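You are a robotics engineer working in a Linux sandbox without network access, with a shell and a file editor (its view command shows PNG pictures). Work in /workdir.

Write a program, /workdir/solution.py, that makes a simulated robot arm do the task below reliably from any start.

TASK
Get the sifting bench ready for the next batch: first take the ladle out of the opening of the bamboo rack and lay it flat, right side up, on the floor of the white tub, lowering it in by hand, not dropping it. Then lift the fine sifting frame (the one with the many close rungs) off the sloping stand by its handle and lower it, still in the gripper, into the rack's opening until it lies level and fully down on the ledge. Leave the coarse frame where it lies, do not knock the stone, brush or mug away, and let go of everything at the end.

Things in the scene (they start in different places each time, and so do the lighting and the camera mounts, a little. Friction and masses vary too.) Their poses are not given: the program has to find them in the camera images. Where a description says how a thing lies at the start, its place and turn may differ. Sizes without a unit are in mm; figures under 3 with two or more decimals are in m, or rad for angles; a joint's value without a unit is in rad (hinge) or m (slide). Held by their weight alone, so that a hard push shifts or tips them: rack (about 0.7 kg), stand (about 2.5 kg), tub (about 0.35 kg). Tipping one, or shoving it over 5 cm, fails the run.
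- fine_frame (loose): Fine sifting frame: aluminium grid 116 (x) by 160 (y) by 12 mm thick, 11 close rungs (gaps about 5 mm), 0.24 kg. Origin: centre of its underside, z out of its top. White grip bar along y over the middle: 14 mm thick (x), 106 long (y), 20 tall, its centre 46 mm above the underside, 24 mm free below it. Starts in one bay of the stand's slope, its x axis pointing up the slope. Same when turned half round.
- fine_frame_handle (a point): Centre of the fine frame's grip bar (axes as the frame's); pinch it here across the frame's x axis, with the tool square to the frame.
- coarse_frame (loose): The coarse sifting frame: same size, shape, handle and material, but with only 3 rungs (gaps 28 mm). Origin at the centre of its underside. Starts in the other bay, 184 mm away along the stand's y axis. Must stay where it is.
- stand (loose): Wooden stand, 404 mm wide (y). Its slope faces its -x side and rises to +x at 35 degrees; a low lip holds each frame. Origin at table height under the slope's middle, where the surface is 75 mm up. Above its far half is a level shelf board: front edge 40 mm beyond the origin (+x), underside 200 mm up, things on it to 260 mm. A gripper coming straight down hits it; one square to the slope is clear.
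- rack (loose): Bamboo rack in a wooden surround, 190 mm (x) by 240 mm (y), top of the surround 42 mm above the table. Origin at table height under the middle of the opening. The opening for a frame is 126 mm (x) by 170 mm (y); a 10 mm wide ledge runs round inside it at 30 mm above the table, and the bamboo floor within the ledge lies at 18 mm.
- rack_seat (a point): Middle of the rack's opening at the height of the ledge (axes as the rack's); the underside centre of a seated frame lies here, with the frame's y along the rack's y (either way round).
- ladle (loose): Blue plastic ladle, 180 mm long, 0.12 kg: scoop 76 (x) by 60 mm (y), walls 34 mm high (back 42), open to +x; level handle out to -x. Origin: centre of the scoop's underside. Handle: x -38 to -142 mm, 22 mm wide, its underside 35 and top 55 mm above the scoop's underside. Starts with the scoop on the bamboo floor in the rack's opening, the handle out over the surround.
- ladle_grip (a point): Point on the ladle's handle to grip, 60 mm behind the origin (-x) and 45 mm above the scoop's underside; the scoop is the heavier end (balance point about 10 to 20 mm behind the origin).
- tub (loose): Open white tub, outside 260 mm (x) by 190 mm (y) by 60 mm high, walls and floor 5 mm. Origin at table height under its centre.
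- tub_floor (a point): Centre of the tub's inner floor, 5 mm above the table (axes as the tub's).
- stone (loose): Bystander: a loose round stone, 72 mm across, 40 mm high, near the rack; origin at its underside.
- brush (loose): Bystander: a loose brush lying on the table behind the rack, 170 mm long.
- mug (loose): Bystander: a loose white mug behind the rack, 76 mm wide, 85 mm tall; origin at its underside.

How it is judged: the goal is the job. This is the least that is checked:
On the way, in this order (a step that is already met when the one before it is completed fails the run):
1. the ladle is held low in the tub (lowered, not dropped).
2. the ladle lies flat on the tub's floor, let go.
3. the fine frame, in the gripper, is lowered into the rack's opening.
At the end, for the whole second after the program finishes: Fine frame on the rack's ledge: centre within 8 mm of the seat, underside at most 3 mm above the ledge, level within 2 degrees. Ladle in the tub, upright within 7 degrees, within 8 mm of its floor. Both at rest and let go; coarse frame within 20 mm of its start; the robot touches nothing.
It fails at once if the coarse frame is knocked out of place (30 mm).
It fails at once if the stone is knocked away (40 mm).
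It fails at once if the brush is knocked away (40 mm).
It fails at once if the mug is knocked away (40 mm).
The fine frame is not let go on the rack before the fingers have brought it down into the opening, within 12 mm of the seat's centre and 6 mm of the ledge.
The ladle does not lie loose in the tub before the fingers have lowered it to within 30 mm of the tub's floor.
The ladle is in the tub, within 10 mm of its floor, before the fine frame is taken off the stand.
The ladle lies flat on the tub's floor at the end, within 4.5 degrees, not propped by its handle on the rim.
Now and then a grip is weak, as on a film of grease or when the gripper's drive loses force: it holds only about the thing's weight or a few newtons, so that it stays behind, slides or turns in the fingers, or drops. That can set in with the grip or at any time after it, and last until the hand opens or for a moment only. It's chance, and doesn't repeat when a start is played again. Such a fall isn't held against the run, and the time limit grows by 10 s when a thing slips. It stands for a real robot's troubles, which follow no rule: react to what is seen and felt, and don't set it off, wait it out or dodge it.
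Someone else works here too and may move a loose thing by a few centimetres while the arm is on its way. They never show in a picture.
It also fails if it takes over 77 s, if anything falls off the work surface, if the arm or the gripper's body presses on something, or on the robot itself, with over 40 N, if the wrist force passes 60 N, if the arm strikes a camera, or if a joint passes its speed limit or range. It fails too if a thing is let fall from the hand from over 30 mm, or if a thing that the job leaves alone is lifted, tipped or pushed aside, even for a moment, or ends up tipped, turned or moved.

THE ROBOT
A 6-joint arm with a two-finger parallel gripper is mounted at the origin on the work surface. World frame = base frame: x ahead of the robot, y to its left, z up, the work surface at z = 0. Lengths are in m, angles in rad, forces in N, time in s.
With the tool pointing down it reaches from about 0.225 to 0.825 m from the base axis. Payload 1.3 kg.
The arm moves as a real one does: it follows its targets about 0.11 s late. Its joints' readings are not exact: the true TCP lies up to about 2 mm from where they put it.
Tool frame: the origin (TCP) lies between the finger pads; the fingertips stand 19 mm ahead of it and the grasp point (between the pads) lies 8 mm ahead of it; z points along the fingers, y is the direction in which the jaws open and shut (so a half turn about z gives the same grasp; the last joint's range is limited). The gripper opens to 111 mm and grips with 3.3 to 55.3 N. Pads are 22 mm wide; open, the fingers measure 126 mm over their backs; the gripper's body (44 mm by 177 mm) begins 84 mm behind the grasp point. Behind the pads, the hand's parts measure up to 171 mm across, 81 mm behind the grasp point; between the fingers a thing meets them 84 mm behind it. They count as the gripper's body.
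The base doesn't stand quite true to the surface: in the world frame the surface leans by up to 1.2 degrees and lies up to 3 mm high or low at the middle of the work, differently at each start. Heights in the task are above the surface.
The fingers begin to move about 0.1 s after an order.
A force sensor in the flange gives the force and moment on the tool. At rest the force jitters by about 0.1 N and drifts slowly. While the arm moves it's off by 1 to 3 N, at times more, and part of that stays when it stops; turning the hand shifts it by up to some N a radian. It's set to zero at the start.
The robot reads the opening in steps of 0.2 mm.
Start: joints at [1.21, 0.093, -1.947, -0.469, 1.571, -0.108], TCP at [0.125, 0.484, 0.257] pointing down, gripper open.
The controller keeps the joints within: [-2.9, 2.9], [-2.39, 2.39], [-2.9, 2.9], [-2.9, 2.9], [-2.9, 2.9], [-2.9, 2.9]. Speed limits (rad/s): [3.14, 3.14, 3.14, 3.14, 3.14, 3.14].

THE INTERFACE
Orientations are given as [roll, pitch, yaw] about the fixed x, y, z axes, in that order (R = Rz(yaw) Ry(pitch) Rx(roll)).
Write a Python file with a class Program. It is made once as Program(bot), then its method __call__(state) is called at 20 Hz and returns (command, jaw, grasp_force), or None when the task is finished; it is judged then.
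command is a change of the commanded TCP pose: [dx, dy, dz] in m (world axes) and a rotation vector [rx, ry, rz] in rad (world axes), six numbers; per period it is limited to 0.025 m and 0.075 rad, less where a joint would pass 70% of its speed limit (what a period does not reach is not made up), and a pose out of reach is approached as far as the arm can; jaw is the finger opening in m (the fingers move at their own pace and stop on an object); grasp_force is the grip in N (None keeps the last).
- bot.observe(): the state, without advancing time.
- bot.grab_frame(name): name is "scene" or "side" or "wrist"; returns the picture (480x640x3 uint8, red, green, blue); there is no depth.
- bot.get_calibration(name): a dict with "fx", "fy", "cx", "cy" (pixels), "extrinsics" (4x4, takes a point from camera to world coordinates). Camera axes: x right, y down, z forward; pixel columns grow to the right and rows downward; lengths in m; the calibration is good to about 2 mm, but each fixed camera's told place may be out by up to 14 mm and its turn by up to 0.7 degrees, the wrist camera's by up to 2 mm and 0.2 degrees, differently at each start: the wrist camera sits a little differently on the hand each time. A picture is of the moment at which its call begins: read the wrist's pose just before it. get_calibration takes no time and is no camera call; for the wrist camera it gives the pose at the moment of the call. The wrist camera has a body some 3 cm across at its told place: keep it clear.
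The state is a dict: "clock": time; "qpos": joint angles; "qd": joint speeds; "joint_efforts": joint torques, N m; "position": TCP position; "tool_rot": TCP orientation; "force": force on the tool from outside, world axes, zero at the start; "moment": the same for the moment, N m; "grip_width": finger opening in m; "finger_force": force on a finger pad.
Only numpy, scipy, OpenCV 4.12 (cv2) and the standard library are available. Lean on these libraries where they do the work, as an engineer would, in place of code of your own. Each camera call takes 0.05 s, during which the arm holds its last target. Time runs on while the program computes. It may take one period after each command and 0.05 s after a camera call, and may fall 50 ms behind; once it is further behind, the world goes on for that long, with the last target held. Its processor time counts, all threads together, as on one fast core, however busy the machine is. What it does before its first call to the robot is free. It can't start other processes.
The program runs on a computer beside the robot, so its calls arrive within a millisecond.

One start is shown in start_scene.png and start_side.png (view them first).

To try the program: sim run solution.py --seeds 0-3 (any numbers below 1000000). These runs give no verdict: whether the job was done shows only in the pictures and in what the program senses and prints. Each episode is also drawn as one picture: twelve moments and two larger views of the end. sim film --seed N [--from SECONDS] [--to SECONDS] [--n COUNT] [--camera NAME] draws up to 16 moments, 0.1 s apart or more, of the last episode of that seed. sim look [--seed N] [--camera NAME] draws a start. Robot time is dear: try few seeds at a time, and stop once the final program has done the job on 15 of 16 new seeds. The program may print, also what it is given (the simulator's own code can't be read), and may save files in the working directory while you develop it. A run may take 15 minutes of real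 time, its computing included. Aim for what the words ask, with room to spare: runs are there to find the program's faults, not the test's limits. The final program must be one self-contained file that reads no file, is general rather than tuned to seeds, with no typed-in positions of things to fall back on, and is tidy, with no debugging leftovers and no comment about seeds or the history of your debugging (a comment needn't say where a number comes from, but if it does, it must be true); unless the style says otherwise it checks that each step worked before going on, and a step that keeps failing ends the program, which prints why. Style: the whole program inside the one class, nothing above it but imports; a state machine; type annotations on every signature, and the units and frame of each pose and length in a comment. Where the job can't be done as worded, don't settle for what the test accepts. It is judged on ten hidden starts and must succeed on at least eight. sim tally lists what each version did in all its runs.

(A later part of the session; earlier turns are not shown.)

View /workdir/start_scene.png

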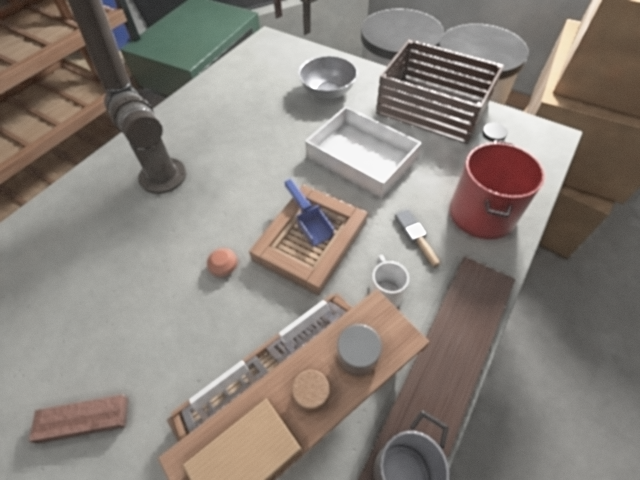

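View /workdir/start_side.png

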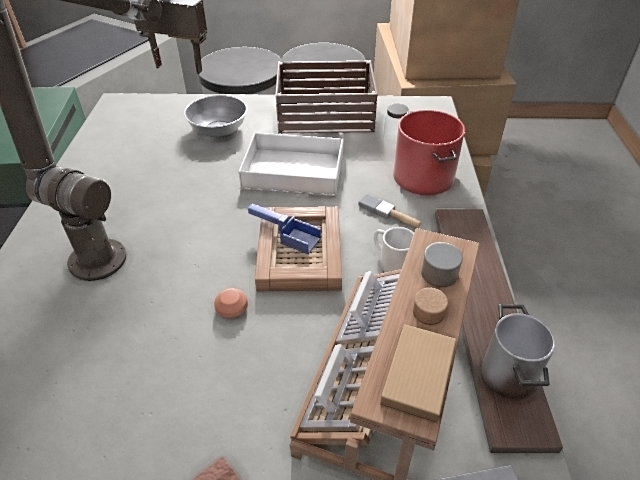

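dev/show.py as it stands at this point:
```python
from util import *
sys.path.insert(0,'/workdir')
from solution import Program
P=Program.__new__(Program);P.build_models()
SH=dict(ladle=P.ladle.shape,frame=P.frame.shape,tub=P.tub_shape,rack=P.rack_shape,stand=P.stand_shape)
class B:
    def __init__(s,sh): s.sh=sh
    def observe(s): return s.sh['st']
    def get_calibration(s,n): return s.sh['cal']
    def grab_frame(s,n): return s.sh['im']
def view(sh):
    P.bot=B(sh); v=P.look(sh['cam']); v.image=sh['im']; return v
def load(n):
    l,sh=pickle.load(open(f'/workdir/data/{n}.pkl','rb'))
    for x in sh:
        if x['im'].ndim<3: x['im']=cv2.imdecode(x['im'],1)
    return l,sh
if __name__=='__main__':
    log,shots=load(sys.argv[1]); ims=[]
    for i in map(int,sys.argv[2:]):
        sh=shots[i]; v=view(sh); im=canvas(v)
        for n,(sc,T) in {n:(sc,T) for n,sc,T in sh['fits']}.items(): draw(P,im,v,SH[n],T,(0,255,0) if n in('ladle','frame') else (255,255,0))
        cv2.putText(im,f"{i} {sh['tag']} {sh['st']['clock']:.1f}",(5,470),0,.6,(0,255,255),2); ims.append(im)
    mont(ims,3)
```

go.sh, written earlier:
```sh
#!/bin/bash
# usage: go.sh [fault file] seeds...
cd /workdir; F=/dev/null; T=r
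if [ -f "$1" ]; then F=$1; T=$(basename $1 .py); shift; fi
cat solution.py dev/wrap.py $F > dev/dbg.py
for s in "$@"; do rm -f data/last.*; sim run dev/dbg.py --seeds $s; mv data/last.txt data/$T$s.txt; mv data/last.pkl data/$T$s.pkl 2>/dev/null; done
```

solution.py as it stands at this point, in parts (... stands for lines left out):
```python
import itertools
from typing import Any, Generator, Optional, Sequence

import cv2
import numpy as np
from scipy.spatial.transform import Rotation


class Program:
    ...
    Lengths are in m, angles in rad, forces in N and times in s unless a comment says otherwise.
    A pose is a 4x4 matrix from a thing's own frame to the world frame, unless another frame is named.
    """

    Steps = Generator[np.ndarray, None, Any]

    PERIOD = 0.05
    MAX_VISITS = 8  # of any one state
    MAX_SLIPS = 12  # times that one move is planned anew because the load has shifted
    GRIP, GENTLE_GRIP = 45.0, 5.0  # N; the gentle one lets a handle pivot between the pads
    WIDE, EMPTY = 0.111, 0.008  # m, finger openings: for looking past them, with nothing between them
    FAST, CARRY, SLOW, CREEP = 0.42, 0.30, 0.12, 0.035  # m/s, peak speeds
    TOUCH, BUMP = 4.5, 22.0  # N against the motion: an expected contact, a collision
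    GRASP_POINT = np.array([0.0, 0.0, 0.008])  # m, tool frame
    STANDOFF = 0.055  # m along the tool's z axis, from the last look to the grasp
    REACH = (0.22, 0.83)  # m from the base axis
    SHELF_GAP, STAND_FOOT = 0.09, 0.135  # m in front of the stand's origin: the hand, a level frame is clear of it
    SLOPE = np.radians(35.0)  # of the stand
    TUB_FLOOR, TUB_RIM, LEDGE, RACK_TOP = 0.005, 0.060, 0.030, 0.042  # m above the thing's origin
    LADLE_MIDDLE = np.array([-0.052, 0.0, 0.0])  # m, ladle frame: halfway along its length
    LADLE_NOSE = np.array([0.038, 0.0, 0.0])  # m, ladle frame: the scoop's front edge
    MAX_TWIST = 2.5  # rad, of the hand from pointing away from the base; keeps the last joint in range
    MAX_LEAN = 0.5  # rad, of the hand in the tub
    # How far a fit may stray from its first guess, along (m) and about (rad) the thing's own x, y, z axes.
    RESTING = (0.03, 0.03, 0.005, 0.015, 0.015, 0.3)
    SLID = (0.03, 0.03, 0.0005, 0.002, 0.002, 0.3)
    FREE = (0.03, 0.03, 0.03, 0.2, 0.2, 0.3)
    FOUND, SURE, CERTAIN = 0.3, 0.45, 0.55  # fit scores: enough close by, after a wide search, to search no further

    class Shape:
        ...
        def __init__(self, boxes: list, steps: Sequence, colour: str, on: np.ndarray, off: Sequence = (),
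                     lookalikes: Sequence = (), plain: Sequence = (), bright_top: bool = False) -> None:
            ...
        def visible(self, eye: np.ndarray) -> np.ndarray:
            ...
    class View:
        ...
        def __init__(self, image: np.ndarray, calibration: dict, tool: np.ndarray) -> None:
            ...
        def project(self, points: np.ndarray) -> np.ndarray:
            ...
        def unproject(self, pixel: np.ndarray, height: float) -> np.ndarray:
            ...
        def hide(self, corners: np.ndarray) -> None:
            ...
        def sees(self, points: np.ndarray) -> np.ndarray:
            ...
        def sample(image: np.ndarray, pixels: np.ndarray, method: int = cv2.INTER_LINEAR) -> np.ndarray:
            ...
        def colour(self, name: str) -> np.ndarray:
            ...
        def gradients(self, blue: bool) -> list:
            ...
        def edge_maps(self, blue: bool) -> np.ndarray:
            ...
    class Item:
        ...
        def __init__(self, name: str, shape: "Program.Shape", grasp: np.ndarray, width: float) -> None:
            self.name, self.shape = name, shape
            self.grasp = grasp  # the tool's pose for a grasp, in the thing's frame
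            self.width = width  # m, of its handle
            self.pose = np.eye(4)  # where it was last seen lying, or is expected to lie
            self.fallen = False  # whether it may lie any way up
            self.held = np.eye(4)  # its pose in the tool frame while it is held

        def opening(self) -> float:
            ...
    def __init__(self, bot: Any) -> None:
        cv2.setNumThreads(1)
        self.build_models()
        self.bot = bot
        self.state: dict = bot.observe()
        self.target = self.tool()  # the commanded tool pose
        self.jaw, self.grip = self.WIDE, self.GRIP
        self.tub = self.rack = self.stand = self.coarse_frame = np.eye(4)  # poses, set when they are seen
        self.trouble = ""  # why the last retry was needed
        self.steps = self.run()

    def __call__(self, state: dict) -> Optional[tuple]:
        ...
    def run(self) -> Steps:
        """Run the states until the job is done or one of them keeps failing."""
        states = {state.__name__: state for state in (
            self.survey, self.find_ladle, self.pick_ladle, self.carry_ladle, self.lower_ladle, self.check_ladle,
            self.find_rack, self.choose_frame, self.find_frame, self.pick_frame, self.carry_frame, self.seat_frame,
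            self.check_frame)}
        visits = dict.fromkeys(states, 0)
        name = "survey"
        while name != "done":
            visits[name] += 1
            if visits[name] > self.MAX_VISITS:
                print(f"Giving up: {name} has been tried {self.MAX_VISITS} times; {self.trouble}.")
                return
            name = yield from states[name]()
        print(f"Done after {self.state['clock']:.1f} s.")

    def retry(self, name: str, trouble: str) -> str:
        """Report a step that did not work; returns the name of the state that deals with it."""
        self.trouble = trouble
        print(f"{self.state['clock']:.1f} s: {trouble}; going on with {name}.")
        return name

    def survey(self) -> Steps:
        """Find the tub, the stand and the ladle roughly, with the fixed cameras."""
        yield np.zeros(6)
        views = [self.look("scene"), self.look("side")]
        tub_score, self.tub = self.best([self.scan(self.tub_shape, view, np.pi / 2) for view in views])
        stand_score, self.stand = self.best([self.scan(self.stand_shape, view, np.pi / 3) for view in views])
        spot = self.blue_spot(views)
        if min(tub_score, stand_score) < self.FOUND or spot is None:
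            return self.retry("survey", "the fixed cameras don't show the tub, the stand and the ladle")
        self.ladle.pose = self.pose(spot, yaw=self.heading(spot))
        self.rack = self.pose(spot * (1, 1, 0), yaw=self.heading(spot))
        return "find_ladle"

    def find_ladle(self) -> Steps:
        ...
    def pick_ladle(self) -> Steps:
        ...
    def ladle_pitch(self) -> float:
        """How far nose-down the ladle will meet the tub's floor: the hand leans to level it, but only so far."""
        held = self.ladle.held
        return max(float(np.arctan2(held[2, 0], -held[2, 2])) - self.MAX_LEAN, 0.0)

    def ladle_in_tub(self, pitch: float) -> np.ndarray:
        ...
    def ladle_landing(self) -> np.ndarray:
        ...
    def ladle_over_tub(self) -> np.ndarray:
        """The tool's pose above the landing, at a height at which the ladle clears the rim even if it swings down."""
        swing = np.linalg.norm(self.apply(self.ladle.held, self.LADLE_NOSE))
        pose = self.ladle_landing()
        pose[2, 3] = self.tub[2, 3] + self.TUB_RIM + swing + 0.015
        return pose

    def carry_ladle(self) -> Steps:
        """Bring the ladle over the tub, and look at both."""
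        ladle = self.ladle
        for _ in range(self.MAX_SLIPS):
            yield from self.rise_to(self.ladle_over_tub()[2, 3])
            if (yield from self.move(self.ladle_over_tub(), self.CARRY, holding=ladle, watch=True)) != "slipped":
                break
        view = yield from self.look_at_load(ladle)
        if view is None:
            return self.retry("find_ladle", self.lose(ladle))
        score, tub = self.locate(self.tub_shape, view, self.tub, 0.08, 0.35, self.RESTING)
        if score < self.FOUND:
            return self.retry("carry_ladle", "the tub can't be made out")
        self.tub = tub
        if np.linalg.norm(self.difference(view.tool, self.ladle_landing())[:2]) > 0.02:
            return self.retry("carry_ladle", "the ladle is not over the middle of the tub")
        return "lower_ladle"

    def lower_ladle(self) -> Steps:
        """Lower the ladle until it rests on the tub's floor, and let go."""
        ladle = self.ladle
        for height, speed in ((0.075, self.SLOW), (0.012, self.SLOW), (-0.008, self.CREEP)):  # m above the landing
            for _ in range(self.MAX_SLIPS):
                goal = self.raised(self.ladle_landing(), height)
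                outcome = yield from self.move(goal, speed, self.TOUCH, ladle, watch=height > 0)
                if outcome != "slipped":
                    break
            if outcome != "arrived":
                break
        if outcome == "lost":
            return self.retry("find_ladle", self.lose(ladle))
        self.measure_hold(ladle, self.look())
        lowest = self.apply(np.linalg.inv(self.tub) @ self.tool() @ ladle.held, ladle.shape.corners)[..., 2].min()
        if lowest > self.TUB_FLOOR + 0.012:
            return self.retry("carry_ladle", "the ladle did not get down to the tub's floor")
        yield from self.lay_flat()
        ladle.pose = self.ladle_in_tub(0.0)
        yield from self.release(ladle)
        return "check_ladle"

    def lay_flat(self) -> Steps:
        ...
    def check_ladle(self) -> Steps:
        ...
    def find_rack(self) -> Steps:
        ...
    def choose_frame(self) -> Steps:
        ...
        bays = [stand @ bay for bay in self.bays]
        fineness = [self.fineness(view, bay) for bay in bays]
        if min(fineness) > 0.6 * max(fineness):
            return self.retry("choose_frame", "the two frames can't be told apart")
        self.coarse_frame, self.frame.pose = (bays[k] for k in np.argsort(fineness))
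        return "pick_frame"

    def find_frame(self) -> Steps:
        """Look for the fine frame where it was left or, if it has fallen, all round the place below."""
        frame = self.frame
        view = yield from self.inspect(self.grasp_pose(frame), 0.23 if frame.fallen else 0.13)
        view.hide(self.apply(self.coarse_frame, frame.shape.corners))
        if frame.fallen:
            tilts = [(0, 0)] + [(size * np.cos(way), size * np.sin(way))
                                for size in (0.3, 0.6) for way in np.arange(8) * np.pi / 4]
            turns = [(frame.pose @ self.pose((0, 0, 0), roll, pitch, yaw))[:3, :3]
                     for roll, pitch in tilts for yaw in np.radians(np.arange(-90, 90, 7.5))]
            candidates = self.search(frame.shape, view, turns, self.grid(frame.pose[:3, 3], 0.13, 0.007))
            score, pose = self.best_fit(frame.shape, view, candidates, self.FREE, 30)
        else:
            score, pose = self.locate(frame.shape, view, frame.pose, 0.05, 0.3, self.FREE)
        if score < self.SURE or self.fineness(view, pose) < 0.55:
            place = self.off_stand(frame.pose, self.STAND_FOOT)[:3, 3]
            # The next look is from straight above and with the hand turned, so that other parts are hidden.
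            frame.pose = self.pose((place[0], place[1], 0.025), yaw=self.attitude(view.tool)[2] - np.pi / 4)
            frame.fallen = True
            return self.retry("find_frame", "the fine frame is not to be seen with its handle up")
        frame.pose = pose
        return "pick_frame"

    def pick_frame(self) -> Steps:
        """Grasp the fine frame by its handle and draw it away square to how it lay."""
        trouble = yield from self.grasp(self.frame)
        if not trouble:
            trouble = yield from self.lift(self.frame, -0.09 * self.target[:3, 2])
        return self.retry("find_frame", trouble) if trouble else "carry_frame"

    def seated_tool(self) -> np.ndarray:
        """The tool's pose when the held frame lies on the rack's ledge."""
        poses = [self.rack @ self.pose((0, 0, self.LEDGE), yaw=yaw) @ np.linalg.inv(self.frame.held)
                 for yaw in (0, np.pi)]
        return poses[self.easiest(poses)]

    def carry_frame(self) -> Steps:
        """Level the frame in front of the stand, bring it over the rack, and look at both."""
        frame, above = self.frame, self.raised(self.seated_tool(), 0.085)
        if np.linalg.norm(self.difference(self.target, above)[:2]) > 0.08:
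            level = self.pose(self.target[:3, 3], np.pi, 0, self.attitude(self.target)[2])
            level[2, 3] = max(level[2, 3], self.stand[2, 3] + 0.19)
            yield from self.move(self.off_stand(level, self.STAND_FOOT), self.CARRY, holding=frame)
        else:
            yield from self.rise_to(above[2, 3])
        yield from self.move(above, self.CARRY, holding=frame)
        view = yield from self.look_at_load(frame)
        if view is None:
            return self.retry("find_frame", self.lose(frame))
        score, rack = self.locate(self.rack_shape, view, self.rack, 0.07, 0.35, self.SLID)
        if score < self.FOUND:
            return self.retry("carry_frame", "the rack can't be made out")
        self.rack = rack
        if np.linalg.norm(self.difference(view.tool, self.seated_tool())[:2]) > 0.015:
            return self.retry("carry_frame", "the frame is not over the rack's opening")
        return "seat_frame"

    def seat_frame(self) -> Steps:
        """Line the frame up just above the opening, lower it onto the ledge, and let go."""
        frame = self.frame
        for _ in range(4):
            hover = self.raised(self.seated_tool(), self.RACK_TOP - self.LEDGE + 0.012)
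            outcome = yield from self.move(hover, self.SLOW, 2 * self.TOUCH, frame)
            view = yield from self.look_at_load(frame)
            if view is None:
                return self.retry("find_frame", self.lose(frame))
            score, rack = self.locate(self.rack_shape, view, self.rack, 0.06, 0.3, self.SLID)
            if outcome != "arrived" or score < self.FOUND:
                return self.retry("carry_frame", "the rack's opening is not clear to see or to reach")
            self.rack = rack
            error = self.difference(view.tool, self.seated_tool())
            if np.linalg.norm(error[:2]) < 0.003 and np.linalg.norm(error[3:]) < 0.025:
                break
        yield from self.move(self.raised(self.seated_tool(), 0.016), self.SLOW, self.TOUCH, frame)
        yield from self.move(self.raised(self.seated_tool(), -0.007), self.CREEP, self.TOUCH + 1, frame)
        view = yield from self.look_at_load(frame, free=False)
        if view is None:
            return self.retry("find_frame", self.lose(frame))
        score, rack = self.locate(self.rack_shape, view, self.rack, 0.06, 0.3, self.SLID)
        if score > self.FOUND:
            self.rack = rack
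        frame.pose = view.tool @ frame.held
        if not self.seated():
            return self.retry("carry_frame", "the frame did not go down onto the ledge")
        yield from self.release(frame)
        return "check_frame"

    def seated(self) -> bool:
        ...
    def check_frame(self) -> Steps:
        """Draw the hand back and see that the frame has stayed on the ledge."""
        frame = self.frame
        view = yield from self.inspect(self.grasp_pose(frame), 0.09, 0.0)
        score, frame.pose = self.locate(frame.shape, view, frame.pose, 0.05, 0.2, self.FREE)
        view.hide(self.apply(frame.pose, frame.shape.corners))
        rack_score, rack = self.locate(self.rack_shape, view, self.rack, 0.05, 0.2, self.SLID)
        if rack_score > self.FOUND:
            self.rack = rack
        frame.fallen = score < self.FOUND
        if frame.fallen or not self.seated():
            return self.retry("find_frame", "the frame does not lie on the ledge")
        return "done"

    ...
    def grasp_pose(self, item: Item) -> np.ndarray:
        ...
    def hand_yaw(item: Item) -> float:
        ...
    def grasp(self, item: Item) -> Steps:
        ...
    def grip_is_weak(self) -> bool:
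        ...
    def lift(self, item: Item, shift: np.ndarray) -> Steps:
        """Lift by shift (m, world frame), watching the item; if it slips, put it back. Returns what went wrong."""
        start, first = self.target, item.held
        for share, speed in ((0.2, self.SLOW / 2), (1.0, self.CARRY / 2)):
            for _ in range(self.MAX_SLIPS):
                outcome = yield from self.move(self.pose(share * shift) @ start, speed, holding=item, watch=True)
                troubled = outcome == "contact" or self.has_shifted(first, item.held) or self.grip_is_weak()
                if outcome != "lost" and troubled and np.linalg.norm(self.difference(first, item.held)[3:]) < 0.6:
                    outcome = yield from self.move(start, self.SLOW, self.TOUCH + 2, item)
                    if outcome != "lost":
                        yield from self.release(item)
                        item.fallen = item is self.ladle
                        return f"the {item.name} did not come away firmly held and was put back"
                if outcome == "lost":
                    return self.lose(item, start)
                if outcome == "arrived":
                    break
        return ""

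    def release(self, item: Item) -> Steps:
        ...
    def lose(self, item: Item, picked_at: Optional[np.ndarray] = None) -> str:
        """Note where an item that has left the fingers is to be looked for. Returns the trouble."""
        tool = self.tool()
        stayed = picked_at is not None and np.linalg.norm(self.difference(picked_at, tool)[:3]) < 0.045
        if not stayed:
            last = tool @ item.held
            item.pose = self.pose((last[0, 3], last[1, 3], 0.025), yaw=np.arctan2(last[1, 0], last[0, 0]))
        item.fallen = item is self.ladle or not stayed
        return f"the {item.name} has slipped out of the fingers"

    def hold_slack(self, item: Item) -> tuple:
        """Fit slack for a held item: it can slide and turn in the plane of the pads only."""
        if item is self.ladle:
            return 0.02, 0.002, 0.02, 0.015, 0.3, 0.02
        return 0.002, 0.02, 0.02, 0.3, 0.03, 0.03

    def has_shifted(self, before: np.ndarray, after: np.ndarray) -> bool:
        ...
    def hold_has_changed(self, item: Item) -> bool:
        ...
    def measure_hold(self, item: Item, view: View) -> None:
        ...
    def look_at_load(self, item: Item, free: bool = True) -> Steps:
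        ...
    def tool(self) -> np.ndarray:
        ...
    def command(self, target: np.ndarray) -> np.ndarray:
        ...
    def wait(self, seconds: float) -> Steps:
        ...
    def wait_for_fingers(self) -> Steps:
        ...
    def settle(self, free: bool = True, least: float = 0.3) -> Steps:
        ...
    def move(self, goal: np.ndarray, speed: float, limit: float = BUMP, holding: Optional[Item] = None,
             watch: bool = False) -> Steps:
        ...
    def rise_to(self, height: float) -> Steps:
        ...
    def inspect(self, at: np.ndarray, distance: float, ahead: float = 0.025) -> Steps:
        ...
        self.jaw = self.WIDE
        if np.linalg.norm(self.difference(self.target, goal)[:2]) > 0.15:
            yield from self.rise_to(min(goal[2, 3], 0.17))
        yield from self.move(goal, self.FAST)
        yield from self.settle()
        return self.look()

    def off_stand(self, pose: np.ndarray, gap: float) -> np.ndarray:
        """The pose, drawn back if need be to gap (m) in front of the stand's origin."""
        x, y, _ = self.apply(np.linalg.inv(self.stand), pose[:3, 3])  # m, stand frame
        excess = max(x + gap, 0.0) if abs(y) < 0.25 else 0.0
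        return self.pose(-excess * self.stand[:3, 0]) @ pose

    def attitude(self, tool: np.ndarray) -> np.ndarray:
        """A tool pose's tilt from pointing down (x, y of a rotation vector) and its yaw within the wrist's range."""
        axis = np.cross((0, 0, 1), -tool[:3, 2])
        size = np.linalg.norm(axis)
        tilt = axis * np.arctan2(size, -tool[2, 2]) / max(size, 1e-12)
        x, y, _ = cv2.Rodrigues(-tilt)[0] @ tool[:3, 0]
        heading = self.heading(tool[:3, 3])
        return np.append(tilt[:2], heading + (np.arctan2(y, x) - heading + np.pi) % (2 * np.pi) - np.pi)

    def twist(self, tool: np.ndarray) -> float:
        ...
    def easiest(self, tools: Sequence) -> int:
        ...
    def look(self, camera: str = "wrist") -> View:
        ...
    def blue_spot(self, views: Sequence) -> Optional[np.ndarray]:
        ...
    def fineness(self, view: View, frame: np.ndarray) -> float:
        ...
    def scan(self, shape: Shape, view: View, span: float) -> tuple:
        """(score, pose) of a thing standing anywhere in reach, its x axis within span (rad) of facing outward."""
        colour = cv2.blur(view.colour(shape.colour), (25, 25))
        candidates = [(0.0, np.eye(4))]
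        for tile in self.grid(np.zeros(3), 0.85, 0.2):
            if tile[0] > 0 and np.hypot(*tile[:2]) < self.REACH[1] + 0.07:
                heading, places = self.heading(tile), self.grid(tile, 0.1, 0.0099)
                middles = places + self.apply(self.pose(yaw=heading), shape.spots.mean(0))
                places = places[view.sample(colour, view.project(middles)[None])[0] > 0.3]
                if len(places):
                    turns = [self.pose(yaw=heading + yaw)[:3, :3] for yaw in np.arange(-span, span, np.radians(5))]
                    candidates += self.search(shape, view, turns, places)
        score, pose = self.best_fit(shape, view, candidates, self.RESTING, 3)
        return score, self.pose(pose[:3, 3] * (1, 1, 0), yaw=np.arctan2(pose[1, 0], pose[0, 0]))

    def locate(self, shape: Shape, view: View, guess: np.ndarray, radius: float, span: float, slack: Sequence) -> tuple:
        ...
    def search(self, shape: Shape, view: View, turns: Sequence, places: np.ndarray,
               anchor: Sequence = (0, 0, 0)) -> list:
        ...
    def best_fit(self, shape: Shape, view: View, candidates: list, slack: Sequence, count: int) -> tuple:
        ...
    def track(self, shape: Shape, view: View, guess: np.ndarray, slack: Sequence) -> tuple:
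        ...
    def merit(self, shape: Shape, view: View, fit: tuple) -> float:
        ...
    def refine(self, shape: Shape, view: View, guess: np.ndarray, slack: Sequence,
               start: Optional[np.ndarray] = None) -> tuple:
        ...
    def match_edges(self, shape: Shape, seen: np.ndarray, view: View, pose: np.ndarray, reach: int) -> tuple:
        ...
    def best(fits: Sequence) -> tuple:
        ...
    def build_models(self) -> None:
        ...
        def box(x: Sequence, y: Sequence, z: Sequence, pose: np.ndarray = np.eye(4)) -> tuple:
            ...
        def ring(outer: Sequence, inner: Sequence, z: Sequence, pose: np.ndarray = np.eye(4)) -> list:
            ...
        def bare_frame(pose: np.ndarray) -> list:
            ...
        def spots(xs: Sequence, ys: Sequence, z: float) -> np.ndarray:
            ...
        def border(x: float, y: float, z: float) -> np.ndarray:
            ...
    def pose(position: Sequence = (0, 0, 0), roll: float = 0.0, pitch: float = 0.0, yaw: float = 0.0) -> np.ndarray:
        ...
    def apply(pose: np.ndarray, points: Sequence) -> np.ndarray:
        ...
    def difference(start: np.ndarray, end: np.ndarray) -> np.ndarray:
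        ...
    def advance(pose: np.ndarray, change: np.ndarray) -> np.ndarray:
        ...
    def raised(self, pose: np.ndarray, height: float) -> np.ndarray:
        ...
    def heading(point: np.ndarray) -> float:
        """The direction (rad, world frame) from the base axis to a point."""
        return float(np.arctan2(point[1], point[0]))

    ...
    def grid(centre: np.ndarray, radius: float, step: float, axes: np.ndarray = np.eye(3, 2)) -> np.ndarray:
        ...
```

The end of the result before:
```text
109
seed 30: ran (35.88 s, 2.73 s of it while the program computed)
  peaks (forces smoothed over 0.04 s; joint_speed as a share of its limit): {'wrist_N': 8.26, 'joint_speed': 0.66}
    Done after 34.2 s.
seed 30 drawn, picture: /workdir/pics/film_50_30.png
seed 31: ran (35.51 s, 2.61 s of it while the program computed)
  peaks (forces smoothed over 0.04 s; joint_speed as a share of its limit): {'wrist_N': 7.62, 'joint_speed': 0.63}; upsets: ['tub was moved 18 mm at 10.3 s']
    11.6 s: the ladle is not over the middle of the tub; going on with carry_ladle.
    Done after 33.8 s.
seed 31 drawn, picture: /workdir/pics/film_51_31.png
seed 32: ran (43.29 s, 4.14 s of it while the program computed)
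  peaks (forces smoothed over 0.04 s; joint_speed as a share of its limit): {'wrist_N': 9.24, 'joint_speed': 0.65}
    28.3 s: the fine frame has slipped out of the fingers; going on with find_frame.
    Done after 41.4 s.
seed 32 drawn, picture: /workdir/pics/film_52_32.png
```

```bash
cd /workdir; sed -i 's/,.016,3.3/,.04,3.3/' dev/fd.py; for p in "30 1.6" "31 2.1" "33 2.9"; do set -- $p; (cat dev/fd.py; echo "TT=$2") > dev/fe.py; dev/go.sh dev/fe.py $1 | grep -v -e '^1 run' -e printed; grep -A8 '!! the fine' data/fe$1.txt | cut -c1-170; done
```

```text
seed 30: ran (43.45 s, 4.35 s of it while the program computed)
  peaks (forces smoothed over 0.04 s; joint_speed as a share of its limit): {'wrist_N': 7.16, 'joint_speed': 0.69}
    25.4 s: the fine frame has slipped out of the fingers; going on with find_frame.
    Done after 41.7 s.
seed 30 drawn, picture: /workdir/pics/film_53_30.png
25.42 !! the fine frame has slipped out of the fingers
25.42 == find_frame
26.12   move arrived goal [ 455.1 -324.8  299.4] [168.5  -0.   60.4] at [ 457.5 -322.4  284.8] F [-0.1 -0.4  0. ] w 88.9 ff 0.0 q [-0.73  0.15 -1.94 -0.75  1.62 -1.78]
26.47   #45 fit frame 0.74 [ 409.7 -267.7   -0.5] [ -0.3  -0.6 -34. ]
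26.47   fineness 0.87
26.47 == pick_frame
28.64   move arrived goal [ 409.  -266.6  103.5] [179.4   0.3  56. ] at [ 411.5 -271.4  112.1] F [-0.1  0.8 -1.2] w 30.1 ff 0.0 q [-0.69  0.34 -2.2  -1.    1.57 -1.67]
28.94   #46 loc frame 0.74 [ 409.4 -268.8   -0. ] [ -0.   -0.9 -34. ]
30.86   move arrived goal [ 408.8 -268.4   48.9] [179.1   0.   56. ] at [ 408.  -268.3   48.2] F [0.5 0.3 0.1] w 30.1 ff 0.0 q [-0.69  0.51 -2.25 -1.21  1.57 -1.67]
seed 31: stopped at 77.00 s: out of time (77.0 s, 11.4 s of it while the program computed)
  peaks (forces smoothed over 0.04 s; joint_speed as a share of its limit): {'wrist_N': 6.32, 'joint_speed': 0.7}; upsets: ['tub was moved 18 mm at 10.5 s']
    11.7 s: the ladle is not over the middle of the tub; going on with carry_ladle.
    26.5 s: the fine frame has slipped out of the fingers; going on with find_frame.
    27.6 s: the fine frame is not to be seen with its handle up; going on with find_frame.
    38.9 s: the fingers did not close firmly on the fine frame's handle; going on with find_frame.
    47.0 s: the fingers did not close firmly on the fine frame's handle; going on with find_frame.
    54.7 s: the fingers did not close firmly on the fine frame's handle; going on with find_frame.
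    62.5 s: the fingers did not close firmly on the fine frame's handle; going on with find_frame.
    70.5 s: the fingers did not close firmly on the fine frame's handle; going on with find_frame.
seed 31 drawn, picture: /workdir/pics/film_54_31.png
26.54 !! the fine frame has slipped out of the fingers
26.54 == find_frame
27.34   move arrived goal [ 451.3 -348.2  289.9] [160.   -0.3  73.6] at [ 457.  -347.6  280.8] F [-1.8 -0.1 -0.2] w 105.0 ff 0.0 q [-0.81  0.18 -1.98 -0.91  1.76 -2.07]
27.64   #46 fit frame 0.19 [ 654.3 -456.3   -8.9] [-12.7 -19.5 -20.9]
27.64 !! the fine frame is not to be seen with its handle up
27.64 == find_frame
31.84   move arrived goal [ 427.9 -297.4  304. ] [180.    0.  -61.4] at [ 426.7 -299.4  307.3] F [-2.  -4.3 -0. ] w 111.1 ff 0.0 q [-0.72  0.1  -1.78 -0.3   1.58  0.36]
32.14   #47 fit frame 0.58 [ 317.4 -295.3   33. ] [  0.6 -41.5  -5.7]
32.14   fineness 0.92
32.14 == pick_frame
34.70   move arrived goal [ 248.7 -289.7  111. ] [-138.5    0.5  -95.3] at [ 248.9 -297.1  114.7] F [-4.4 -3.7 -1.4] w 29.9 ff 0.0 q [-1.35  0.52 -2.79 -2.    2.22  0.4 ]
35.20   #48 loc frame 0.66 [ 319.9 -294.4   31.9] [  0.5 -40.2  -5.1]
37.13   move arrived goal [ 288.4 -292.    69.3] [-139.8    0.4  -94.8] at [ 287.2 -292.4   69.2] F [-4.3 -3.6 -1.5] w 29.9 ff 0.0 q [-1.24  0.83 -2.72 -2.31  2.21  0.53]
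seed 33: ran (51.59 s, 4.49 s of it while the program computed)
  peaks (forces smoothed over 0.04 s; joint_speed as a share of its limit): {'wrist_N': 10.74, 'joint_speed': 0.65}; upsets: ['tub was moved 18 mm at 18.1 s']
    9.6 s: the ladle did not come away firmly held and was put back; going on with find_ladle.
    19.3 s: the ladle is not over the middle of the tub; going on with carry_ladle.
    35.3 s: the fine frame has slipped out of the fingers; going on with find_frame.
    Done after 49.9 s.
seed 33 drawn, picture: /workdir/pics/film_55_33.png
35.28 !! the fine frame has slipped out of the fingers
35.28 == find_frame
36.03   move arrived goal [ 479.6 -106.   304. ] [180.    0.   68.8] at [ 480.2 -101.8  296.9] F [-0.3 -0.8 -0.4] w 97.4 ff 0.0 q [-0.32  0.03 -1.89 -0.35  1.56 -1.53]
36.33   #54 fit frame 0.75 [ 486.4 -161.9   -0.8] [ -0.5   0.4 -15.2]
36.33   fineness 0.85
36.33 == pick_frame
38.44   move arrived goal [ 487.5 -161.2  103.1] [-179.6    0.5   74.8] at [ 490.9 -161.1  111.7] F [ 0.7 -0.4 -0.7] w 30.1 ff 0.0 q [-0.42  0.38 -2.12 -0.93  1.56 -1.72]
38.74   #55 loc frame 0.73 [ 487.2 -161.5    1.7] [ -0.8   0.9 -15.4]
40.60   move arrived goal [ 488.1 -161.1   50.6] [-179.1    0.8   74.6] at [ 487.1 -160.7   49.4] F [-0.1 -0.4 -0.5] w 30.1 ff 0.0 q [-0.42  0.53 -2.16 -1.1   1.56 -1.72]
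```

```bash
cd /workdir; awk '$1>36 && $1<48' data/fe31.txt | cut -c1-170; python3 dev/show.py fe31 45 46 47 48 49 50
```

View /workdir/m.png

View /workdir/pics/film_54_31.png

```text
37.13   move arrived goal [ 288.4 -292.    69.3] [-139.8    0.4  -94.8] at [ 287.2 -292.4   69.2] F [-4.3 -3.6 -1.5] w 29.9 ff 0.0 q [-1.24  0.83 -2.72 -2.31  2.21  0.53]
37.28   #49 trk frame 0.63 [ 319.8 -294.6   32.2] [  1.7 -39.9  -5.1]
38.88   move arrived goal [ 259.4 -289.8  103.7] [-139.8    0.4  -94.8] at [ 263.5 -290.4   97.1] F [-4.1 -4.3 -0.9] w 29.9 ff 0.0 q [-1.31  0.64 -2.78 -2.12  2.23  0.45]
38.88 !! the fingers did not close firmly on the fine frame's handle
38.88 == find_frame
39.78   move arrived goal [ 142.6 -262.   246.8] [-140.1    1.3  -94. ] at [ 170.1 -266.6  206.8] F [-5.8 -3.5 -1.4] w 110.9 ff 0.0 q [-1.63 -0.39 -2.67 -0.69  2.27  0.02
40.18   #50 fit frame 0.65 [ 320.2 -293.8   31.2] [  0.1 -39.7  -5. ]
40.18   fineness 0.86
40.18 == pick_frame
41.99   move arrived goal [ 254.  -288.1  111.1] [-140.3    0.1  -95. ] at [ 234.3 -293.5  137.8] F [-3.6 -3.5 -2.3] w 30.3 ff 0.0 q [-1.4   0.31 -2.79 -1.75  2.24  0.34]
42.34   #51 loc frame 0.62 [ 320.2 -294.3   31.5] [  0.3 -38.3  -5.1]
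42.92   move arrived goal [ 255.9 -289.2  113.1] [-141.7    0.3  -94.9] at [ 252.2 -284.3  114.2] F [-3.5 -3.7 -1.4] w 29.9 ff 0.0 q [-1.32  0.47 -2.79 -1.93  2.2   0.41]
43.22   #52 loc frame 0.61 [ 320.9 -294.5   30.3] [  1.3 -37.3  -5.5]
45.20   move arrived goal [ 291.3 -292.7   69.3] [-142.7    1.   -94.7] at [ 291.4 -293.5   69.5] F [-4.1 -3.6 -0.9] w 29.9 ff 0.0 q [-1.2   0.75 -2.7  -2.19  2.15  0.55]
45.35   #53 trk frame 0.60 [ 321.  -294.8   30.7] [  2.3 -36.7  -5.6]
46.95   move arrived goal [ 264.1 -291.1  105.1] [-142.7    1.   -94.7] at [ 269.7 -292.9   99. ] F [-3.7 -3.9 -0.5] w 29.9 ff 0.0 q [-1.27  0.56 -2.74 -2.    2.17  0.47]
46.95 !! the fingers did not close firmly on the fine frame's handle
46.95 == find_frame
47.85   move arrived goal [ 155.8 -264.8  254.9] [-143.2    1.9  -94.2] at [ 175.  -269.5  226.9] F [-4.1 -3.9 -1.1] w 110.9 ff 0.0 q [-1.58 -0.43 -2.6  -0.62  2.21  0.08
```

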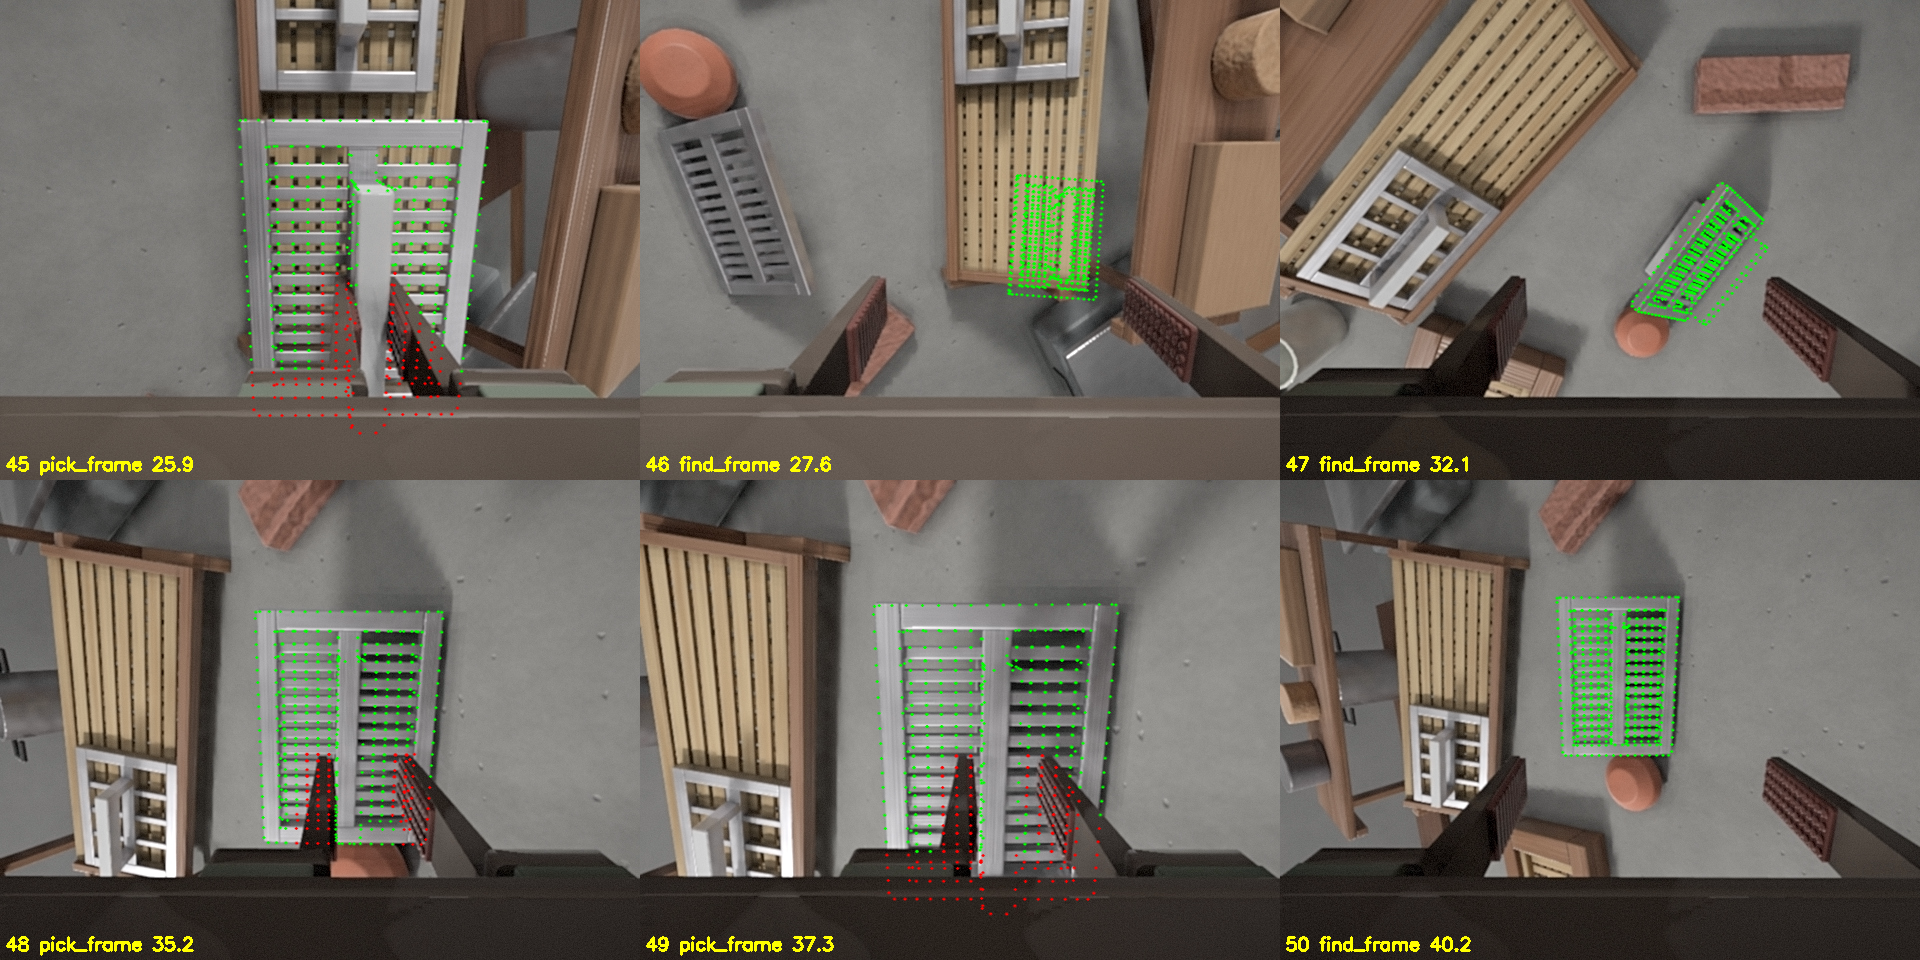

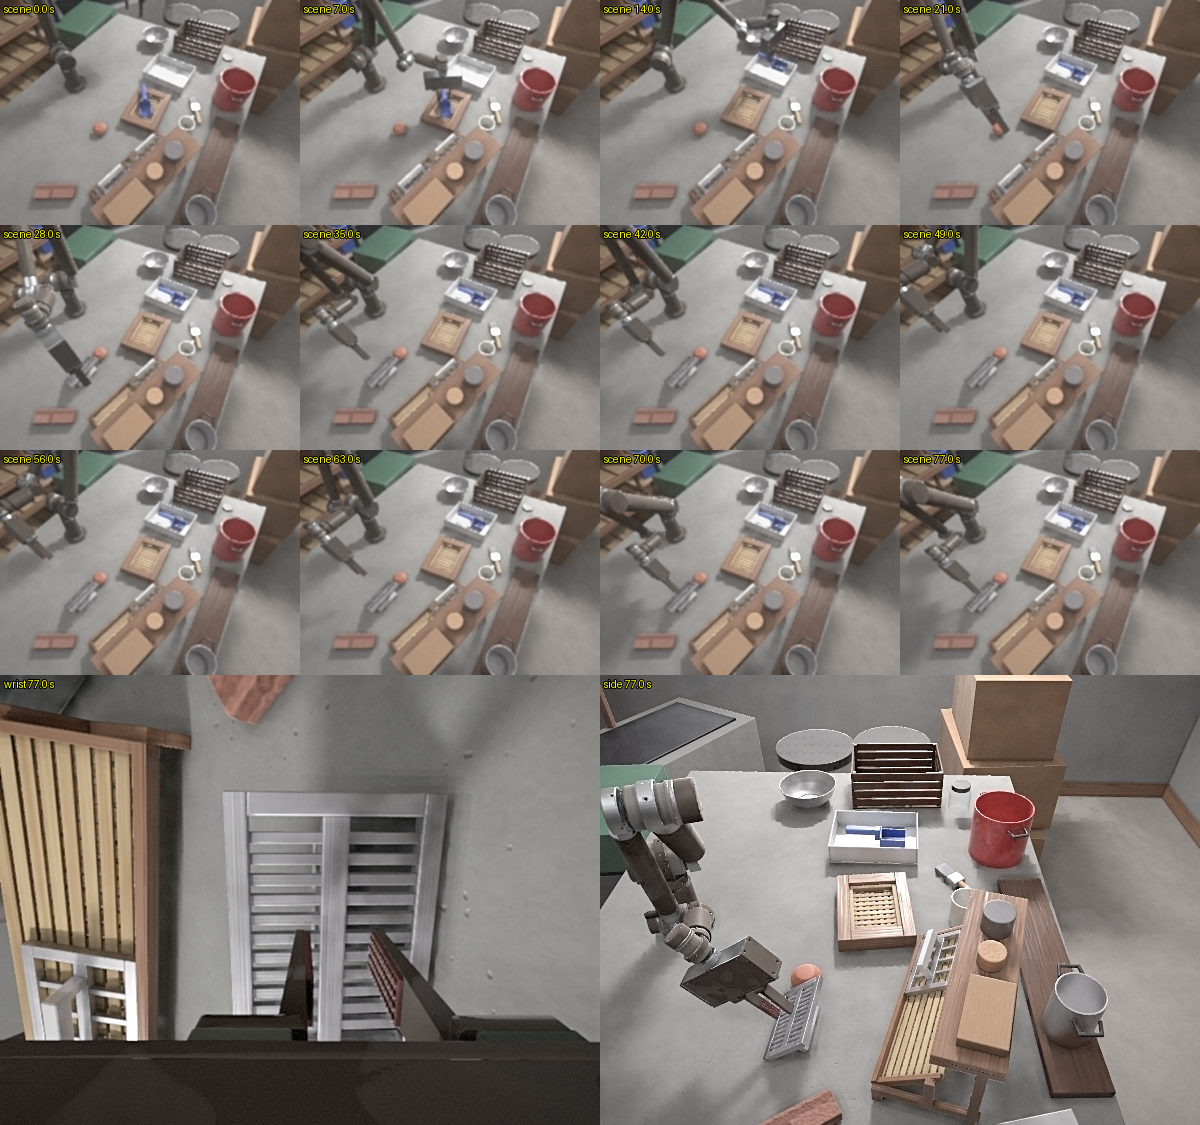

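```bash
cd /workdir; python3 - <<'E'
s=open('solution.py').read()
def rep(a,b,n=1):
    global s
    assert s.count(a)>=1,a
    s=s.replace(a,b)
def between(a,b,new):
    global s
    i=s.index(a); j=s.index(b,i); s=s[:i]+new+s[j:]
rep("import itertools\n","import itertools\nfrom collections import Counter\n")
rep("    MAX_VISITS = 8  # of any one state\n","    MAX_FAILURES = 4  # of the same kind, before the program gives up\n")
rep('''        self.trouble = ""  # why the last retry was needed\n''','''        self.failures: Counter = Counter()  # how often each trouble has come up\n''')
between("        visits = dict.fromkeys","    def survey(",'''        name = "survey"
        while name in states:
            name = yield from states[name]()
        if name == "done":
            print(f"Done after {self.state['clock']:.1f} s.")

    def retry(self, name: str, trouble: str) -> str:
        """Report a step that did not work; returns the name of the state that deals with it, or "failed"."""
        self.failures[trouble] += 1
        if self.failures[trouble] >= self.MAX_FAILURES:
            print(f"Giving up: {trouble} ({self.MAX_FAILURES} times).")
            return "failed"
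        print(f"{self.state['clock']:.1f} s: {trouble}; going on with {name}.")
        return name

''')
rep("return max(float(np.arctan2(held[2, 0], -held[2, 2])) - self.MAX_LEAN, 0.0)","pitch = np.arctan2(held[2, 0], -held[2, 2])\n        return float(pitch - np.clip(pitch, -self.MAX_LEAN, self.MAX_LEAN))")
between("    def carry_ladle(","    def lower_ladle(",'''    def carry_ladle(self) -> Steps:
        """Bring the ladle over the tub, looking at both, until it hangs over the tub's middle."""
        ladle = self.ladle
        for _ in range(self.MAX_REPLANS):
            yield from self.rise_to(self.ladle_over_tub()[2, 3])
            if (yield from self.move(self.ladle_over_tub(), self.CARRY, holding=ladle, watch=True)) == "slipped":
                continue
            view = yield from self.look_at_load(ladle)
            if view is None:
                return self.retry("find_ladle", self.lose(ladle))
            score, tub = self.locate(self.tub_shape, view, self.tub, 0.08, 0.35, self.RESTING)
            if score < self.FOUND:
                return self.retry("carry_ladle", "the tub can't be made out")
            self.tub = tub
            if np.linalg.norm(self.difference(view.tool, self.ladle_landing())[:2]) < 0.02:
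                return "lower_ladle"
        return self.retry("carry_ladle", "the ladle can't be brought over the middle of the tub")

''')
rep("MAX_SLIPS = 12  # times that one move is planned anew because the load has shifted","MAX_REPLANS = 12  # of one move, because the load has shifted or the goal has moved")
rep("MAX_SLIPS","MAX_REPLANS")
between("    def find_frame(","    def seated_tool(",'''    def find_frame(self) -> Steps:
        """Look for the fine frame where it was last seen or, if it is missing, all round the place below."""
        frame = self.frame
        if frame.missing:
            x, y, _ = self.off_stand(frame.pose, self.STAND_FOOT + 0.03)[:3, 3]
            frame.pose = self.pose((x, y, self.FALLEN_HEIGHT), yaw=self.heading(frame.pose[:3, 0]))
        view = yield from self.inspect(self.grasp_pose(frame), 0.23 if frame.missing else 0.13)
        view.hide(self.apply(self.coarse_frame, frame.shape.corners))
        if frame.missing:
            tilts = [(0, 0)] + [(size * np.cos(way), size * np.sin(way))
                                for size in (0.3, 0.6) for way in np.arange(8) * np.pi / 4]
            turns = [(frame.pose @ self.pose((0, 0, 0), roll, pitch, yaw))[:3, :3]
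                     for roll, pitch in tilts for yaw in np.radians(np.arange(-90, 90, 7.5))]
            candidates = self.search(frame.shape, view, turns, self.grid(frame.pose[:3, 3], 0.15, 0.007))
            score, pose = self.best_fit(frame.shape, view, candidates, self.FREE, 30)
        else:
            score, pose = self.locate(frame.shape, view, frame.pose, 0.05, 0.3, self.FREE)
        frame.missing = score < self.SURE or self.fineness(view, pose) < 0.55
        if frame.missing:
            frame.fallen = True
            return self.retry("find_frame", "the fine frame is not to be seen with its handle up")
        frame.pose = pose
        return "pick_frame"

    def pick_frame(self) -> Steps:
        """Grasp the fine frame by its handle and draw it away square to how it lay."""
        trouble = yield from self.grasp(self.frame)
        if not trouble:
            distance = 0.09 if self.frame.fallen else 0.03  # m, to clear whatever it fell among, or the stand's lip
            trouble = yield from self.lift(self.frame, -distance * self.target[:3, 2])
        return self.retry("find_frame", trouble) if trouble else "carry_frame"

''')
between("    def carry_frame(","    def seat_frame(",'''    def carry_frame(self) -> Steps:
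        """Level the frame in front of the stand, bring it over the rack, and look at both."""
        frame, above = self.frame, self.raised(self.seated_tool(), self.CARRY_HEIGHT)
        if np.linalg.norm(self.difference(self.target, above)[:2]) > 0.1:
            level = self.pose(np.append(self.target[:2, 3], above[2, 3]), np.pi, 0, self.attitude(self.target)[2])
            yield from self.move(self.off_stand(level, self.STAND_FOOT), self.CARRY, holding=frame)
            yield from self.move(self.off_stand(above, self.STAND_FOOT, np.inf), self.CARRY, holding=frame)
        else:
            yield from self.rise_to(above[2, 3])
        for _ in range(self.MAX_FAILURES):
            yield from self.move(self.raised(self.seated_tool(), self.CARRY_HEIGHT), self.CARRY, holding=frame)
            view = yield from self.look_at_load(frame)
            if view is None:
                return self.retry("find_frame", self.lose(frame))
            score, rack = self.locate(self.rack_shape, view, self.rack, 0.07, 0.35, self.SLID)
            if score < self.FOUND:
                return self.retry("carry_frame", "the rack can't be made out past the frame")
            self.rack = rack
            if np.linalg.norm(self.difference(view.tool, self.seated_tool())[:2]) < 0.015:
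                return "seat_frame"
        return self.retry("carry_frame", "the frame can't be brought over the rack's opening")

''')
rep("    MAX_LEAN =","    CARRY_HEIGHT = 0.085  # m, of the carried frame above the ledge\n    FALLEN_HEIGHT = 0.025  # m, world frame: between a thing lying on the table and one lying on the rack\n    MAX_LEAN =")
between("    def off_stand(","    def attitude(",'''    def off_stand(self, pose: np.ndarray, gap: float, half_width: float = 0.25) -> np.ndarray:
        """The pose, drawn back to gap (m) in front of the stand's origin if it is within half_width (m) sideways."""
        x, y, _ = self.apply(np.linalg.inv(self.stand), pose[:3, 3])  # m, stand frame
        excess = max(x + gap, 0.0) if abs(y) < half_width else 0.0
        return self.pose(-excess * self.stand[:3, 0]) @ pose

''')
rep('''        frame.fallen = score < self.FOUND
        if frame.fallen or not self.seated():''','''        if score < self.FOUND or not self.seated():''')
rep('''            self.fallen = False  # whether it may lie any way up
''','''            self.fallen = False  # whether it has slipped, so that it may lie tilted or against something
            self.missing = False  # whether its place is only roughly known
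''')
between("    def lose(","    def hold_slack(",'''    def lose(self, item: Item) -> str:
        """Note where an item that has left the fingers is to be looked for. Returns the trouble."""
        last = self.tool() @ item.held
        item.missing = bool(np.linalg.norm(self.difference(item.pose, last)[:3]) > 0.06)
        item.fallen |= item.missing or item is self.ladle
        if item.missing:
            item.pose = self.pose(np.append(last[:2, 3], self.FALLEN_HEIGHT), yaw=self.heading(last[:3, 0]))
        return f"the {item.name} has slipped out of the fingers"

''')
rep("self.lose(item, start)","self.lose(item)")
rep("item.fallen = item is self.ladle\n","item.fallen |= item is self.ladle\n")
rep("((0.2, self.SLOW / 2), (1.0, self.CARRY / 2))","((0.018 / np.linalg.norm(shift), self.SLOW / 2), (1.0, self.CARRY / 2))")
rep("yaw=np.arctan2(pose[1, 0], pose[0, 0]))","yaw=self.heading(pose[:3, 0]))")
rep('''"""The direction (rad, world frame) from the base axis to a point."""''','''"""The direction (rad about the world's z axis) of a vector, or from the base axis to a point."""''')
open('solution.py','w').write(s)
E
sed -i '/MAX_VISITS/d' dev/fc.py; awk 'length>120{print FILENAME":"NR": "length}' solution.py
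for p in "31 1.9" "34 2.1" "35 2.3"; do set -- $p; (cat dev/fd.py; echo "TT=$2") > dev/fe.py; dev/go.sh dev/fe.py $1 | grep -v -e '^1 run' -e printed; grep -B3 -A8 '!! the fine' data/fe$1.txt | cut -c1-170 | head -24; done
```

```text
solution.py:268: 122
solution.py:301: 122
solution.py:646: 122
solution.py:708: 121
solution.py:765: 132
solution.py:949: 122
solution.py:987: 182
solution.py:1007: 124
solution.py:1018: 133
seed 31: ran (43.48 s, 4.08 s of it while the program computed)
  peaks (forces smoothed over 0.04 s; joint_speed as a share of its limit): {'wrist_N': 6.76, 'joint_speed': 0.63}; upsets: ['tub was moved 18 mm at 10.4 s']
    26.3 s: the fine frame has slipped out of the fingers; going on with find_frame.
    Done after 41.7 s.
seed 31 drawn, picture: /workdir/pics/film_56_31.png
26.09   move arrived goal [ 437.3 -318.3  158.6] [180.    0.   74.3] at [ 438.1 -321.   157.9] F [-0.  -0.3 -0.6] w 39.6 ff 0.0 q [-0.74  0.33 -2.01 -0.8   1.59 -2.03]
26.34   move lost goal [466.2  43.4 160.5] [178.1   0.8  96. ] at [ 436.3 -316.   160.2] F [-0.2 -0.7 -0.3] w 7.1 ff 0.0 q [-0.73  0.32 -2.   -0.76  1.57 -2.02]
26.34   move lost goal [466.2  43.4 160.5] [178.1   0.8  96. ] at [ 436.3 -316.   160.2] F [-0.2 -0.7 -0.3] w 7.1 ff 0.0 q [-0.73  0.32 -2.   -0.76  1.57 -2.02]
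26.34 !! the fine frame has slipped out of the fingers
26.34 == find_frame
27.14   move arrived goal [ 405.2 -331.7  304. ] [180.    0.   74.1] at [ 408.8 -327.3  296.8] F [ 0.1 -0.3  0.7] w 105.0 ff 0.0 q [-0.78  0.11 -1.8  -0.34  1.58 -2.08]
27.44   #42 fit frame 0.78 [ 417.5 -330.6   -4.6] [ -0.5  -1.1 -10.2]
27.44   fineness 0.86
27.44 == pick_frame
29.69   move arrived goal [ 415.8 -329.3   99.4] [178.9   0.5  79.8] at [ 414.6 -336.6  108.2] F [-0.2  0.2 -0.2] w 30.1 ff 0.0 q [-0.78  0.42 -2.09 -0.96  1.57 -2.16]
29.99   #43 loc frame 0.73 [ 417.  -330.6   -2.4] [  0.   -1.7 -10.1]
31.86   move arrived goal [ 415.6 -330.3   46.6] [178.3  -0.   79.9] at [ 415.4 -328.7   45.3] F [-0.2  0.3  0.3] w 30.1 ff 0.0 q [-0.78  0.57 -2.14 -1.15  1.59 -2.17]
seed 34: ran (41.63 s, 4.08 s of it while the program computed)
  peaks (forces smoothed over 0.04 s; joint_speed as a share of its limit): {'wrist_N': 6.89, 'joint_speed': 0.69}
    25.3 s: the fine frame has slipped out of the fingers; going on with find_frame.
    Done after 39.9 s.
seed 34 drawn, picture: /workdir/pics/film_57_34.png
24.79   move arrived goal [ 429.3 -123.5  158.8] [180.    0.   71.4] at [ 432.8 -125.4  156.2] F [ 0.1  0.6 -0.1] w 17.4 ff 0.0 q [-0.4   0.15 -2.29 -0.91  1.58 -1.65]
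25.29   move lost goal [456.4 132.1 159. ] [179.2  -1.4  93.5] at [439.4 -77.5 161.5] F [ 0.1 -0.2  0.6] w 7.1 ff 0.0 q [-0.3   0.13 -2.27 -0.86  1.58 -1.61]
25.29   move lost goal [456.4 132.1 159. ] [179.2  -1.4  93.5] at [439.4 -77.5 161.5] F [ 0.1 -0.2  0.6] w 7.1 ff 0.0 q [-0.3   0.13 -2.27 -0.86  1.58 -1.61]
25.29 !! the fine frame has slipped out of the fingers
25.29 == find_frame
26.09   move arrived goal [409.8 -94.2 304. ] [180.    0.   75.3] at [413.1 -90.2 296.4] F [ 0.6 -0.2  0.6] w 105.0 ff 0.0 q [-0.34 -0.15 -2.06 -0.36  1.57 -1.67]
26.39   #39 fit frame 0.75 [ 418.1 -113.8   17.4] [-14.4  -0.1 -11.9]
26.39   fineness 0.84
26.39 == pick_frame
28.74   move arrived goal [423.3 -88.6 118.2] [179.9  14.4  78.1] at [426.7 -91.6 125.6] F [-0.2 -0.2 -0.1] w 30.1 ff 0.0 q [-0.23  0.23 -2.34 -1.    1.34 -1.58]
29.04   #40 loc frame 0.73 [ 418.1 -114.5   18.8] [-14.9  -0.1 -11.8]
30.91   move arrived goal [ 420.6 -102.2   66.1] [179.9  14.9  78.2] at [ 419.4 -101.1   65.3] F [ 0.  -0.6  0.3] w 30.1 ff 0.0 q [-0.24  0.41 -2.41 -1.26  1.31 -1.61]
seed 35: ran (44.32 s, 4.17 s of it while the program computed)
  peaks (forces smoothed over 0.04 s; joint_speed as a share of its limit): {'wrist_N': 5.99, 'joint_speed': 0.67}; upsets: ['tub was moved 22 mm at 2.4 s']
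    27.5 s: the fine frame has slipped out of the fingers; going on with find_frame.
    Done after 42.6 s.
seed 35 drawn, picture: /workdir/pics/film_58_35.png
26.84   move arrived goal [ 411.2 -298.4  160.1] [180.    0.   50.6] at [ 411.2 -300.5  156.9] F [-0.9 -0.2 -2.9] w 13.7 ff 45.0 q [-0.74  0.27 -2.11 -0.84  1.57 -1.62]
27.49   move lost goal [508.1  25.  159.7] [179.5   0.5  81. ] at [ 430.9 -235.9  162. ] F [-1.2  0.9  0. ] w 7.1 ff 0.0 q [-0.61  0.23 -2.14 -0.8   1.57 -1.6 ]
27.49   move lost goal [508.1  25.  159.7] [179.5   0.5  81. ] at [ 430.9 -235.9  162. ] F [-1.2  0.9  0. ] w 7.1 ff 0.0 q [-0.61  0.23 -2.14 -0.8   1.57 -1.6 ]
27.49 !! the fine frame has slipped out of the fingers
27.49 == find_frame
28.29   move arrived goal [ 413.5 -250.9  304. ] [180.    0.   56.5] at [ 413.6 -248.7  296.4] F [-0.9  0.1  0.4] w 105.0 ff 0.0 q [-0.65  0.01 -1.91 -0.35  1.57 -1.64]
28.59   #45 fit frame 0.78 [ 399.4 -283.1   -3.5] [ -0.4   0.1 -46.9]
28.59   fineness 0.86
28.59 == pick_frame
30.89   move arrived goal [ 400.  -282.7  100.5] [-179.9    0.4   43.1] at [ 405.3 -282.1  108.8] F [-1.3 -0.2 -1.1] w 30.1 ff 0.0 q [-0.72  0.35 -2.19 -0.97  1.57 -1.48]
31.19   #46 loc frame 0.74 [ 399.6 -283.2   -1.6] [ -0.2   0.1 -46.9]
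33.05   move arrived goal [ 399.8 -283.2   47.4] [-179.9    0.2   43.1] at [ 398.1 -283.4   46.3] F [-1.3  0.3 -0.1] w 30.1 ff 0.0 q [-0.73  0.51 -2.24 -1.18  1.57 -1.48]
```

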